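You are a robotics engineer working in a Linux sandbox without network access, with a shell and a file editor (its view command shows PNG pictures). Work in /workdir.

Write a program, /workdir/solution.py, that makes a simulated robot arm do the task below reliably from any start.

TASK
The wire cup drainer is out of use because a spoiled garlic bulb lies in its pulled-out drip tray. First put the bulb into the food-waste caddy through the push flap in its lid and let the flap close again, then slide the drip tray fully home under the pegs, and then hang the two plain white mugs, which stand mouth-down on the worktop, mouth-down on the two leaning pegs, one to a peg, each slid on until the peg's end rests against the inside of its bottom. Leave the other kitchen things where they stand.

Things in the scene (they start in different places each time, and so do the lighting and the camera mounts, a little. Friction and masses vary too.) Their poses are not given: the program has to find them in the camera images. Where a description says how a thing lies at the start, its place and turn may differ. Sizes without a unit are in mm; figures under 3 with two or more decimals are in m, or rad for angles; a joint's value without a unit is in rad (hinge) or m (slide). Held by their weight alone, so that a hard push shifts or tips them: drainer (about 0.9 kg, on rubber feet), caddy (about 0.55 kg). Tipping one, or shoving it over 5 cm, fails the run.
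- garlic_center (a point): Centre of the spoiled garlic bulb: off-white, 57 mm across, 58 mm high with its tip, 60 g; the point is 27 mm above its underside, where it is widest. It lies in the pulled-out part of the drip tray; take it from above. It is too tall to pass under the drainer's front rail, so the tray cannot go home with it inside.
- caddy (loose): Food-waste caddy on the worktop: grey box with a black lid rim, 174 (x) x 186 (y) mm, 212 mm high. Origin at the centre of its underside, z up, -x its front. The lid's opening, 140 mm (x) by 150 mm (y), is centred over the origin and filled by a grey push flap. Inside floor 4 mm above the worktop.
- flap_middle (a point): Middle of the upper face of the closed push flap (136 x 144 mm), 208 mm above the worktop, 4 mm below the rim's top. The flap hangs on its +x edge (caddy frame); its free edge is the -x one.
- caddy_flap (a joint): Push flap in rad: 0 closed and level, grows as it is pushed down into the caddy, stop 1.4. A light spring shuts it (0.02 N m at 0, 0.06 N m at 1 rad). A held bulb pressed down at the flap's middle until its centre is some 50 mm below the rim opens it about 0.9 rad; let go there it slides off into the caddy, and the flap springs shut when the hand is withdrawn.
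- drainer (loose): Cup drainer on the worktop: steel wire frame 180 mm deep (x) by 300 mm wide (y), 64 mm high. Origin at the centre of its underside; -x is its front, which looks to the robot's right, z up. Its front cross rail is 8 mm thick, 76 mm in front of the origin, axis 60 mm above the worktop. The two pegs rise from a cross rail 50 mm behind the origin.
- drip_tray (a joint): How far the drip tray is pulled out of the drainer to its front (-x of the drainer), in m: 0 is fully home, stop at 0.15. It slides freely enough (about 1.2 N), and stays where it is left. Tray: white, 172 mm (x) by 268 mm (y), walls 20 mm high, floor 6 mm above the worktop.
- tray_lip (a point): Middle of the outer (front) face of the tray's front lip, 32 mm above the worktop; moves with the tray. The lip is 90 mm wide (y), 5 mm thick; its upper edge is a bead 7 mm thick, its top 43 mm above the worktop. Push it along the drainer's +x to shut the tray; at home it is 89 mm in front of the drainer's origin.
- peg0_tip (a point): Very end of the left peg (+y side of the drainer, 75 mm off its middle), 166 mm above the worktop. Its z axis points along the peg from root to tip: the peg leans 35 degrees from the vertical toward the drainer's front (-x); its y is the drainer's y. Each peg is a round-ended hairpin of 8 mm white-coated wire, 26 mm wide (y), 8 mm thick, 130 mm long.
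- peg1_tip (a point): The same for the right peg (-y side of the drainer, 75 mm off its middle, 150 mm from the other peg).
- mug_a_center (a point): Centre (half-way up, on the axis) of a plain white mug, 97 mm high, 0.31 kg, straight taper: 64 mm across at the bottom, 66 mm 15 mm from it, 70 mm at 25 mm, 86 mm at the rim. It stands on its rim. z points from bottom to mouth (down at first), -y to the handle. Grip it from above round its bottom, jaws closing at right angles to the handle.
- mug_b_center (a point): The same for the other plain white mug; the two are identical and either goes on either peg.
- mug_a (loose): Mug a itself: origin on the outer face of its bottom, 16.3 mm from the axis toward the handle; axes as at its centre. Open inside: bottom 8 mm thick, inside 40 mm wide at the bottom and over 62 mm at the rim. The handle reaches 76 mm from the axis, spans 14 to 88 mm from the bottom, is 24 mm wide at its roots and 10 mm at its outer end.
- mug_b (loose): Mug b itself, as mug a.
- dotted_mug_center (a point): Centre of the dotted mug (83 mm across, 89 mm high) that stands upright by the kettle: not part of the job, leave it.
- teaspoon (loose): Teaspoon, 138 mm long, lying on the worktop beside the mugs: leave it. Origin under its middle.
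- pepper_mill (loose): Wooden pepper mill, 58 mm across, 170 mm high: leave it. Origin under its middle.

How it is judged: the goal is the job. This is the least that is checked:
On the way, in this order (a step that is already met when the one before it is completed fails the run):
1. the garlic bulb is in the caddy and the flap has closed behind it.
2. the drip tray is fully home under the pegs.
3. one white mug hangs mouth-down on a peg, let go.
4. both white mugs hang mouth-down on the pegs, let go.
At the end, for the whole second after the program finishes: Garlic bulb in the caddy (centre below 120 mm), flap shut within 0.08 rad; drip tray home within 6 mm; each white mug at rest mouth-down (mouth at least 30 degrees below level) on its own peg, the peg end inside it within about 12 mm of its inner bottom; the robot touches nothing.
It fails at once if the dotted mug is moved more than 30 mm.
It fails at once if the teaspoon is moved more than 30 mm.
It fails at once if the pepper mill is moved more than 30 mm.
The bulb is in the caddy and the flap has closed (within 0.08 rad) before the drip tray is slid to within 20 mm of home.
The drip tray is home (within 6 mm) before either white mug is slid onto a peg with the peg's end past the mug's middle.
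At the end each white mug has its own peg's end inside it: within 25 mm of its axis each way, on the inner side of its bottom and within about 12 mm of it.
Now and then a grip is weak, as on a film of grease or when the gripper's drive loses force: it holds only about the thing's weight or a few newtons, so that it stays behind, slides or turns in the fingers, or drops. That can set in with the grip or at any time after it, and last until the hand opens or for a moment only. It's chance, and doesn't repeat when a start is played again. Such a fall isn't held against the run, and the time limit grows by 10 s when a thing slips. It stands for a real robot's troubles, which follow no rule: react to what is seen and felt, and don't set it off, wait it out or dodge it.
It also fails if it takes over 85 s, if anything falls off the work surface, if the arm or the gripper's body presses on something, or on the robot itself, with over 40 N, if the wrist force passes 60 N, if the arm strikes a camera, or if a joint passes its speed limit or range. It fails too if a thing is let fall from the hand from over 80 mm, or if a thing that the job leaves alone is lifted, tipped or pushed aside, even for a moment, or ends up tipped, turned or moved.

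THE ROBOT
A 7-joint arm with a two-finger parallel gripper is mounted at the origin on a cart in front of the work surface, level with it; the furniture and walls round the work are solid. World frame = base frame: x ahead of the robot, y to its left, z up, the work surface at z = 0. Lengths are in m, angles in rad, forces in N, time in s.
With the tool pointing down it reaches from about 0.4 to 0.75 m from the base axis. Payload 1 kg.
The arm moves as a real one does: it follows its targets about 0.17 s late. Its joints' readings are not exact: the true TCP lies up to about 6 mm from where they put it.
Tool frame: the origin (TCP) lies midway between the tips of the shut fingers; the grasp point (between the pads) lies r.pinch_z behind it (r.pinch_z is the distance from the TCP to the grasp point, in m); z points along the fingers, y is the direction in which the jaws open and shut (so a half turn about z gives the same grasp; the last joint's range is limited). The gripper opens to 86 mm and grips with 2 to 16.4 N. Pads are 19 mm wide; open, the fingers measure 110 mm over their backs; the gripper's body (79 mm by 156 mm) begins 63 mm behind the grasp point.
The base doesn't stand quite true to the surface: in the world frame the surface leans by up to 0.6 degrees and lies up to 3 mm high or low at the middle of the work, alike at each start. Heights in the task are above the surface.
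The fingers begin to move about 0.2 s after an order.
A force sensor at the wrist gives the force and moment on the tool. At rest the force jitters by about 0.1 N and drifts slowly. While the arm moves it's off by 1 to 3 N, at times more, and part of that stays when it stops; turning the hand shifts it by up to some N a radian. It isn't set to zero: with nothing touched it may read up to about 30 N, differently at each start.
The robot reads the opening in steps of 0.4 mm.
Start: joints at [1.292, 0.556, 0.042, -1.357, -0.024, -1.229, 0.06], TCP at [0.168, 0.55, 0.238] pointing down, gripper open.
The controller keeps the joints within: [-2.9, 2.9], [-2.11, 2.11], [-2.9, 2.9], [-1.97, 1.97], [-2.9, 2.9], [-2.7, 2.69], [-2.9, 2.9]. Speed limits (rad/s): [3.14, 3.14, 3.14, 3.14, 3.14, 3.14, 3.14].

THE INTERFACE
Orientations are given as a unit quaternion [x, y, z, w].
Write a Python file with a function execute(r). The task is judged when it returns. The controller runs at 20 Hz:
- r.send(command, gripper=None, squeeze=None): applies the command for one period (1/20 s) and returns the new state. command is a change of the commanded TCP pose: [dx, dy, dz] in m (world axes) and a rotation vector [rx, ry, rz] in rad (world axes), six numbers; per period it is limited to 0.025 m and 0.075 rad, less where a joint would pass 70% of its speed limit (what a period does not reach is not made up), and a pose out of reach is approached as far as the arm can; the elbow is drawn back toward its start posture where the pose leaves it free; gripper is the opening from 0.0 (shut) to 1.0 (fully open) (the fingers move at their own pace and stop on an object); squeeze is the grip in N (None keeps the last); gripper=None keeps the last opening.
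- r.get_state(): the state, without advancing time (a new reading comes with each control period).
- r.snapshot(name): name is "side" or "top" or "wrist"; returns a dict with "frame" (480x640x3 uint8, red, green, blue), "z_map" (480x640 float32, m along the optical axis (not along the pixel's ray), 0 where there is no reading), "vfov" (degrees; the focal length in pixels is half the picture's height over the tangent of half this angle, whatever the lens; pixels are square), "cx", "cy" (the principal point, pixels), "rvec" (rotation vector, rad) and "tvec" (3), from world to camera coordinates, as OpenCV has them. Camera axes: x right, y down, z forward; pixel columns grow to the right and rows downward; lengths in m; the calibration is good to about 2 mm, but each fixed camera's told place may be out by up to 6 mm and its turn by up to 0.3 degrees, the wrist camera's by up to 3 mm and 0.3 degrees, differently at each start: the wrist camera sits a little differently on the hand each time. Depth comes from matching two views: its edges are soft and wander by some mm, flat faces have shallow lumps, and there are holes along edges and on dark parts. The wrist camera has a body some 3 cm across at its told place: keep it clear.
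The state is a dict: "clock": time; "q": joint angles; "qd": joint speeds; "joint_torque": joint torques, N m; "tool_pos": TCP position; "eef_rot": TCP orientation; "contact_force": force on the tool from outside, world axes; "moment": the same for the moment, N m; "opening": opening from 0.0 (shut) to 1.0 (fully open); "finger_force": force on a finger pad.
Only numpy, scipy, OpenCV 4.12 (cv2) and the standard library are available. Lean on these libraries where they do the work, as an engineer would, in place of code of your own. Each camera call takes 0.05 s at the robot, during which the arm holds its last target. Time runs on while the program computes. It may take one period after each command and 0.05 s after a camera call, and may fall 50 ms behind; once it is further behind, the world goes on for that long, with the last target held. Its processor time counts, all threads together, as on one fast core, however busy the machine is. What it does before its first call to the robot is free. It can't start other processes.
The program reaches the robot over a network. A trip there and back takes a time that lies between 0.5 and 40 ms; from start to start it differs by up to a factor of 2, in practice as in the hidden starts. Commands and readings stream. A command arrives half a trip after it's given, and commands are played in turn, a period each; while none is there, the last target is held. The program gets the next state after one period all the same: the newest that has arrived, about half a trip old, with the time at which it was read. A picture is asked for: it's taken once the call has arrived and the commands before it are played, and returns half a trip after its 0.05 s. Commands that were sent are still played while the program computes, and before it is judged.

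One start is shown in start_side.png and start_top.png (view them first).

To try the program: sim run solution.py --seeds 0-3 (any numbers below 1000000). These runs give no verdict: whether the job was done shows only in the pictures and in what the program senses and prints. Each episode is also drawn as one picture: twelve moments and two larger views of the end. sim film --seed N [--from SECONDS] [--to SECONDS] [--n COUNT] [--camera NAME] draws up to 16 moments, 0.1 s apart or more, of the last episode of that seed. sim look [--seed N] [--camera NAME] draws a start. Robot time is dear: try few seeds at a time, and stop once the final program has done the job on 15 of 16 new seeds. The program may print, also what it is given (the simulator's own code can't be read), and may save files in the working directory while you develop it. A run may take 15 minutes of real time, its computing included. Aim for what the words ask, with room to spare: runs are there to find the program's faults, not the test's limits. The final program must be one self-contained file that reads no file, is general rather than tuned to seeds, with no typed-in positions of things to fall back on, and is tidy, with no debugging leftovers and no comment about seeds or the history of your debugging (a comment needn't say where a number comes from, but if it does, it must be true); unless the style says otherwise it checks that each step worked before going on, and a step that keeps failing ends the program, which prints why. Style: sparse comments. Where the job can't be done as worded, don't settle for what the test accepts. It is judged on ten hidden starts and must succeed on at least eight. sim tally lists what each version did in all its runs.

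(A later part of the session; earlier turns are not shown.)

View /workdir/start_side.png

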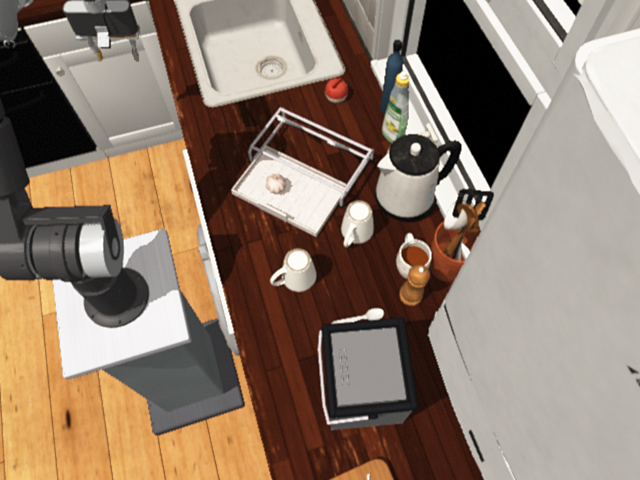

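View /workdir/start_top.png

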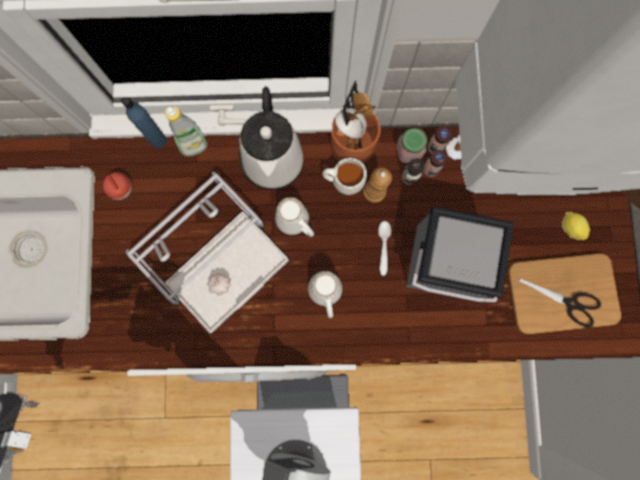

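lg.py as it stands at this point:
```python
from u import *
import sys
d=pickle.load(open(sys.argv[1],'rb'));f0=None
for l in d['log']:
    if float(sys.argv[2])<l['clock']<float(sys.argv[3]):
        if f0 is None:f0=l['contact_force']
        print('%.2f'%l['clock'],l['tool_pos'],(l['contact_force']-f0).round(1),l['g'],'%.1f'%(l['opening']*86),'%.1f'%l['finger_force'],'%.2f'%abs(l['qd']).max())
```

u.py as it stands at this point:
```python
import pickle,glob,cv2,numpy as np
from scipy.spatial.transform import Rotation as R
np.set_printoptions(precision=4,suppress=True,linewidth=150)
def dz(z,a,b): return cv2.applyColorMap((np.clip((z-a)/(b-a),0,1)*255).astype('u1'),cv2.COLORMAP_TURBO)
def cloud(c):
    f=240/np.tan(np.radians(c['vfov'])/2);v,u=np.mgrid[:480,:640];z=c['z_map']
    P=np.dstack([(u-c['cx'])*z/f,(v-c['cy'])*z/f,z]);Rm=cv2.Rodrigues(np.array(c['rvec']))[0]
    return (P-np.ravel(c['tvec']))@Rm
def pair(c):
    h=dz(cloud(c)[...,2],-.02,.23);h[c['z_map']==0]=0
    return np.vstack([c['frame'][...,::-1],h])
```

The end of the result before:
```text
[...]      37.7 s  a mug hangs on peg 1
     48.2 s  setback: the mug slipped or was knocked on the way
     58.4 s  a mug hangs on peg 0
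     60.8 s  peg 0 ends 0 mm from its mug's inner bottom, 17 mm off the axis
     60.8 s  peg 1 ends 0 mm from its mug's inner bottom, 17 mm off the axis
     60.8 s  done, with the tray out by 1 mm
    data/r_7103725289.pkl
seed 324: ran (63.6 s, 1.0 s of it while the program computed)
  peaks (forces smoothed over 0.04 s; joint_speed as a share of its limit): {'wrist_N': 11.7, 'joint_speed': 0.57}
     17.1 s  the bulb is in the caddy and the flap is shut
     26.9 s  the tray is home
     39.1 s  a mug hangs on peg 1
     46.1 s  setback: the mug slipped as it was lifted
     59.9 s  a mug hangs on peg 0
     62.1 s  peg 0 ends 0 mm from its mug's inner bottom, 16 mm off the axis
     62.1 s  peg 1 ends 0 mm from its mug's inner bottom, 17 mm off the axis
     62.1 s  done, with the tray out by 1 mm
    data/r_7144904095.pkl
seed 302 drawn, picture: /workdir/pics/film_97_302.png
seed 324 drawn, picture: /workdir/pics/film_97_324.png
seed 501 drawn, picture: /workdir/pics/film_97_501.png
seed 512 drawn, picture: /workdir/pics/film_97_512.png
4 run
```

```bash
cd /workdir; python3 lg.py data/r_7080643969.pkl 6.6 8 | awk 'NR%2'; echo;python3 lg.py data/r_7080643969.pkl 14.5 18.5 | awk 'NR%3==0'; python3 - <<'E'
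from u import *
for f in ('7123552964','7103725289','7144904095'):
    d=pickle.load(open('data/r_%s.pkl'%f,'rb'));L=d['log'];f0=L[0]['contact_force']
    print(f,'max F in bulb phase %.1f'%max(np.linalg.norm(l['contact_force']-f0) for l in L if l['clock']<12))
    for a,b in zip(L,L[2:]):
        if a['g']==0 and b['g']==0 and a['finger_force']>10 and a['opening']*86>62 and (a['opening']-b['opening'])*86>1: print('  %.2f'%a['clock'],a['tool_pos'],'%.1f %.1f'%(a['opening']*86,b['opening']*86),(b['contact_force']-f0).round(1))
E
sim film --seed 501 --from 5 --to 19 --n 12 --camera wrist; cp pics/part_*_501.png a.png
```

View /workdir/a.png

```text
6.64 [0.6208 0.1606 0.1073] [0. 0. 0.] 1.0 85.9 0.0 0.13
6.74 [0.6234 0.1636 0.1016] [-0.1  0.2 -0.6] 1.0 85.9 0.0 0.13
6.84 [0.6261 0.1667 0.0959] [ 0.2 -0.1  0.4] 1.0 85.9 0.0 0.12
6.94 [0.6288 0.1699 0.0903] [ 0.1  0.5 -0.6] 1.0 85.9 0.0 0.12
7.04 [0.6314 0.1729 0.0845] [-0.2  0.2  0. ] 1.0 85.9 0.0 0.12
7.14 [0.6326 0.1751 0.0808] [-8.9 -1.8 10.1] 1.0 85.9 0.0 0.17
7.24 [0.6342 0.1765 0.078 ] [-1.2  0.8 -0.8] 1.0 85.9 0.0 0.08
7.34 [0.6348 0.1745 0.0784] [ 0.5  0.3 -0.5] 1.0 85.9 0.0 0.06
7.44 [0.6328 0.1724 0.0818] [-0.3  1.2 -0.4] 1.0 85.9 0.0 0.13
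7.54 [0.6293 0.1702 0.0885] [ 0.6  0.7 -0.6] 1.0 85.9 0.0 0.19
7.64 [0.626  0.1674 0.0971] [ 0.2  0.9 -0.4] 1.0 85.9 0.0 0.20
7.74 [0.6219 0.1655 0.1058] [-0.7  0.9 -0. ] 1.0 85.9 0.0 0.20
7.84 [0.6181 0.1607 0.1141] [-0.4  0.6 -0.1] 1.0 85.9 0.0 0.19
7.94 [0.6146 0.1544 0.1222] [-0.8  0.1 -0.7] 1.0 85.9 0.0 0.19

14.64 [0.6056 0.1435 0.1412] [-0.6  0.1  0.2] 1.0 85.9 0.0 0.14
14.79 [0.6095 0.1478 0.1327] [-0.3 -1.2  0.1] 1.0 85.9 0.0 0.14
14.94 [0.6134 0.1522 0.1241] [-0.   0.3 -0.5] 1.0 85.9 0.0 0.14
15.09 [0.6173 0.1566 0.1155] [-0.7 -0.8 -0.1] 1.0 85.9 0.0 0.15
15.24 [0.6211 0.161  0.1068] [-0.  -0.3 -0.5] 1.0 85.9 0.0 0.14
15.39 [0.6249 0.1654 0.0982] [ 0.3 -0.1 -0.5] 1.0 85.9 0.0 0.15
15.54 [0.6288 0.1699 0.0895] [-0.1 -0.7 -0.3] 1.0 85.9 0.0 0.15
15.69 [0.6327 0.1744 0.0809] [-0.5 -0.8 -0.1] 1.0 85.9 0.0 0.15
15.84 [0.6365 0.179  0.0723] [-0.2 -0.4 -0.1] 1.0 85.9 0.0 0.15
15.99 [0.6404 0.1836 0.0637] [-0.9 -0.2  0.1] 1.0 85.9 0.0 0.14
16.14 [0.6443 0.1879 0.055 ] [-0.5 -1.2 -0.1] 1.0 85.9 0.0 0.15
16.29 [0.6482 0.1923 0.0464] [ 0.2 -0.7 -0.2] 1.0 85.9 0.0 0.14
16.44 [0.6521 0.1967 0.0377] [-0.4 -1.1 -0.4] 1.0 85.9 0.0 0.15
16.59 [0.656  0.2011 0.0291] [-0.2  0.4  0.3] 1.0 85.9 0.0 0.14
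16.74 [0.6597 0.2052 0.0224] [0.2 0.1 0.3] 1.0 85.9 0.0 0.09
16.89 [0.6601 0.2065 0.0183] [-0.5 -0.3 -0.4] 1.0 85.9 0.0 0.02
17.04 [0.6617 0.2064 0.0187] [ 0.5 -0.   0.4] 0.0 85.9 0.0 0.02
17.19 [0.6625 0.2063 0.0191] [1.3 0.5 1.2] 0.0 85.9 0.0 0.02
17.34 [0.6627 0.2064 0.0191] [1.6 1.1 1.6] 0.0 68.9 0.0 0.02
17.49 [0.6628 0.2064 0.0191] [1.5 0.8 2.1] 0.0 55.9 16.4 0.02
17.64 [0.663  0.207  0.0194] [ 1.3 -0.2  3.3] 0.0 55.9 16.4 0.02
17.79 [0.6622 0.2097 0.0196] [2.9 3.2 2.8] 0.0 55.9 16.4 0.03
17.94 [0.6573 0.2076 0.0215] [2.1 3.1 0.3] 0.0 55.9 16.4 0.12
18.09 [0.6506 0.1967 0.0291] [-0.4 -0.4 -1.8] 0.0 55.9 16.4 0.20
18.24 [0.6485 0.192  0.0444] [ 0.6  0.3 -1.1] 0.0 55.9 16.4 0.21
18.39 [0.6439 0.1869 0.0568] [-0.2 -0.4 -1. ] 0.0 55.9 16.4 0.19
7123552964 max F in bulb phase 5.7
  31.82 [0.5066 0.0735 0.1213] 67.9 66.1 [ 1.1 -0.5 -4.2]
  31.87 [0.5107 0.0834 0.1214] 67.9 66.1 [ 0.7 -0.9 -3.7]
  41.64 [0.5303 0.1345 0.1488] 67.9 65.0 [ 2.1  0.6 -5.2]
  41.69 [0.5308 0.1357 0.1616] 67.9 64.6 [ 0.2 -0.2 -3.4]
7103725289 max F in bulb phase 2.9
  44.61 [0.4234 0.1568 0.1211] 67.5 66.1 [ 1.4  1.3 -5.1]
  44.66 [0.4227 0.1718 0.1215] 67.5 66.1 [-1.9 -0.5 -4.3]
  55.05 [0.4986 0.3383 0.2662] 67.9 65.3 [ 0.8  0.4 -8.7]
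  55.23 [0.4993 0.3394 0.2656] 67.9 65.3 [-1.5 -1.3 -3.4]
7144904095 max F in bulb phase 4.0
  44.86 [ 0.6443 -0.1511  0.0783] 67.5 66.4 [1.2 1.2 2.4]
  44.91 [ 0.6441 -0.1509  0.0788] 67.1 65.3 [0.5 1.  3. ]
  44.96 [ 0.6434 -0.1506  0.0809] 66.4 63.9 [0.9 1.3 2.4]
  45.01 [ 0.6425 -0.1502  0.0845] 65.3 62.4 [0.5 0.5 4.6]
  45.06 [ 0.6417 -0.1497  0.0885] 63.9 54.9 [-0.5  5.  15.5]
  45.11 [ 0.6412 -0.1496  0.0924] 62.4 36.5 [ 3.2 -1.1  3.5]
picture: /workdir/pics/part_1_501.png
```

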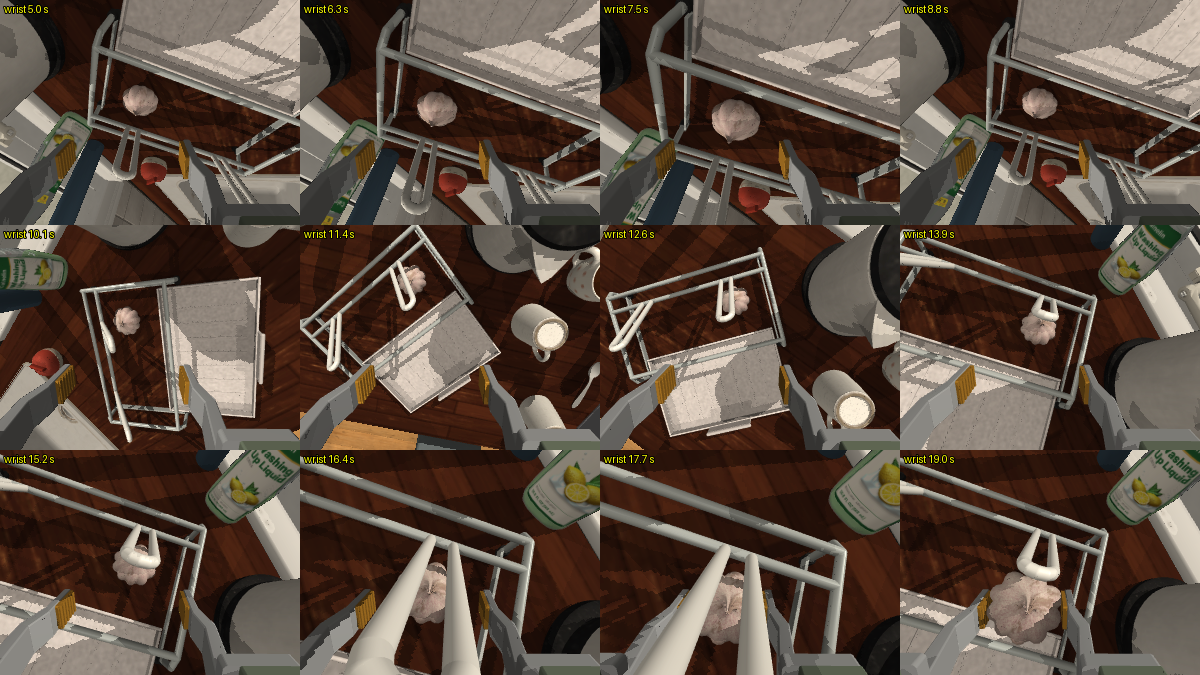

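```bash
cd /workdir; awk 'length>120' solution.py; python3 - <<'E'
import re
s=open('solution.py').read()
print([n for n in set(re.findall(r"def (\w+)",s)+re.findall(r"\b[A-Z_]{3,}\b",s)) if len(re.findall(r"\b%s\b"%n,s))<2])
E
md5sum solution.py; sim run solution.py --seeds 600-607 > g1.txt; grep "^seed.*ran\|stopped\|peaks\|setback\|Stopped\|done\|dropped\|standing" g1.txt | sed 's/(forces.*limit)//'
```

```text
['MORPH_ELLIPSE', 'TCP', 'MORPH_TOPHAT', 'MORPH_CLOSE', 'execute', 'MORPH_OPEN']
f3d6d76c616da97a55fbdf53abf6ea0f  solution.py
seed 600: ran (58.59 s, 0.28 s of it while the program computed)
  peaks : {'wrist_N': 10.14, 'joint_speed': 0.52}
     30.4 s  setback: the mug slipped as it was lifted
     57.2 s  done, with the tray out by 1 mm
seed 601: ran (51.28 s, 0.37 s of it while the program computed)
  peaks : {'wrist_N': 11.49, 'joint_speed': 0.55}
     49.9 s  done, with the tray out by 1 mm
seed 602: ran (51.88 s, 0.42 s of it while the program computed)
  peaks : {'wrist_N': 9.33, 'joint_speed': 0.61}
     50.5 s  done, with the tray out by 1 mm
seed 603: ran (50.55 s, 0.3 s of it while the program computed)
  peaks : {'wrist_N': 6.77, 'joint_speed': 0.54}
     49.2 s  done, with the tray out by 2 mm
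seed 604: ran (62.31 s, 0.31 s of it while the program computed)
  peaks : {'wrist_N': 8.57, 'joint_speed': 0.57}
     45.6 s  setback: the mug slipped as it was lifted
     60.9 s  done, with the tray out by 0 mm
seed 605: ran (51.27 s, 0.28 s of it while the program computed)
  peaks : {'wrist_N': 8.1, 'joint_speed': 0.54}
     49.9 s  done, with the tray out by 2 mm
seed 606: ran (52.56 s, 0.33 s of it while the program computed)
  peaks : {'wrist_N': 7.9, 'joint_speed': 0.54}
     51.2 s  done, with the tray out by 1 mm
seed 607: ran (57.83 s, 0.34 s of it while the program computed)
  peaks : {'wrist_N': 6.24, 'joint_speed': 0.54}
     28.8 s  setback: the mug slipped or was knocked on the way
     56.5 s  done, with the tray out by 0 mm
```

```bash
cd /workdir; sim run solution.py --seeds 608-615 > g2.txt; grep "^seed.*ran\|stopped\|peaks\|setback\|Stopped\|done\|dropped\|standing" g2.txt | sed 's/(forces.*limit)//'; grep -h "ends" g1.txt g2.txt | awk '{print $6, $13}' | sort | uniq -c
seq 600 615 | xargs -P4 -I{} sh -c 'echo {} $(sim film --seed {} --n 2 --camera top)' | sort > films.txt; python3 - <<'E'
import cv2,numpy as np
A=[];B=[]
for l in open('films.txt'):
    im=cv2.imread(l.split()[-1]);a,b=im[70:350,60:600],im[70:350,660:1200]
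    ga,gb=[cv2.cvtColor(x,cv2.COLOR_BGR2GRAY) for x in(a,b)]
    o=cv2.resize(np.dstack([gb,gb,ga]),(486,252));cv2.putText(o,l.split()[0],(3,16),0,.6,(0,255,0),2);A.append(o)
cv2.imwrite('a.png',np.vstack([np.hstack(A[i:i+4]) for i in range(0,16,4)]))
import re
for f in re.findall(r'/\S+png',open('g1.txt').read()+open('g2.txt').read()): B.append(cv2.resize(cv2.imread(f)[675:1050,60:460],(400,375)))
cv2.imwrite('b.png',np.vstack([np.hstack(B[i:i+4]) for i in range(0,16,4)]))
E
```

View /workdir/a.png

View /workdir/b.png

```text
seed 608: ran (65.68 s, 0.41 s of it while the program computed)
  peaks : {'wrist_N': 10.2, 'joint_speed': 0.54}
     31.1 s  setback: the mug slipped or was knocked on the way
     36.4 s  setback: the mug slipped as it was lifted
     64.3 s  done, with the tray out by 0 mm
seed 609: ran (59.32 s, 0.45 s of it while the program computed)
  peaks : {'wrist_N': 6.84, 'joint_speed': 0.57}
     30.4 s  setback: the mug slipped as it was lifted
     57.9 s  done, with the tray out by 2 mm
seed 610: ran (48.63 s, 0.42 s of it while the program computed)
  peaks : {'wrist_N': 6.88, 'joint_speed': 0.61}
     47.3 s  done, with the tray out by 1 mm
seed 611: ran (64.18 s, 0.33 s of it while the program computed)
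  peaks : {'wrist_N': 9.74, 'joint_speed': 0.56}
     28.2 s  setback: the mug slipped as it was lifted
     47.5 s  setback: the mug slipped as it was lifted
     62.8 s  done, with the tray out by 1 mm
seed 612: ran (64.53 s, 0.34 s of it while the program computed)
  peaks : {'wrist_N': 13.64, 'joint_speed': 0.54}
     31.2 s  setback: the mug slipped as it was lifted
     63.1 s  done, with the tray out by 1 mm
seed 613: ran (51.82 s, 0.27 s of it while the program computed)
  peaks : {'wrist_N': 6.42, 'joint_speed': 0.54}
     50.4 s  done, with the tray out by 1 mm
seed 614: ran (60.28 s, 0.3 s of it while the program computed)
  peaks : {'wrist_N': 11.04, 'joint_speed': 0.52}
     43.2 s  setback: the mug slipped as it was lifted
     58.9 s  done, with the tray out by 0 mm
seed 615: ran (52.69 s, 0.44 s of it while the program computed)
  peaks : {'wrist_N': 9.58, 'joint_speed': 0.54}
     51.3 s  done, with the tray out by 1 mm
      2 0 15
      8 0 16
      6 0 17
      5 0 18
      1 0 3
      3 1 16
      5 1 17
      1 1 18
      1 1 3
```

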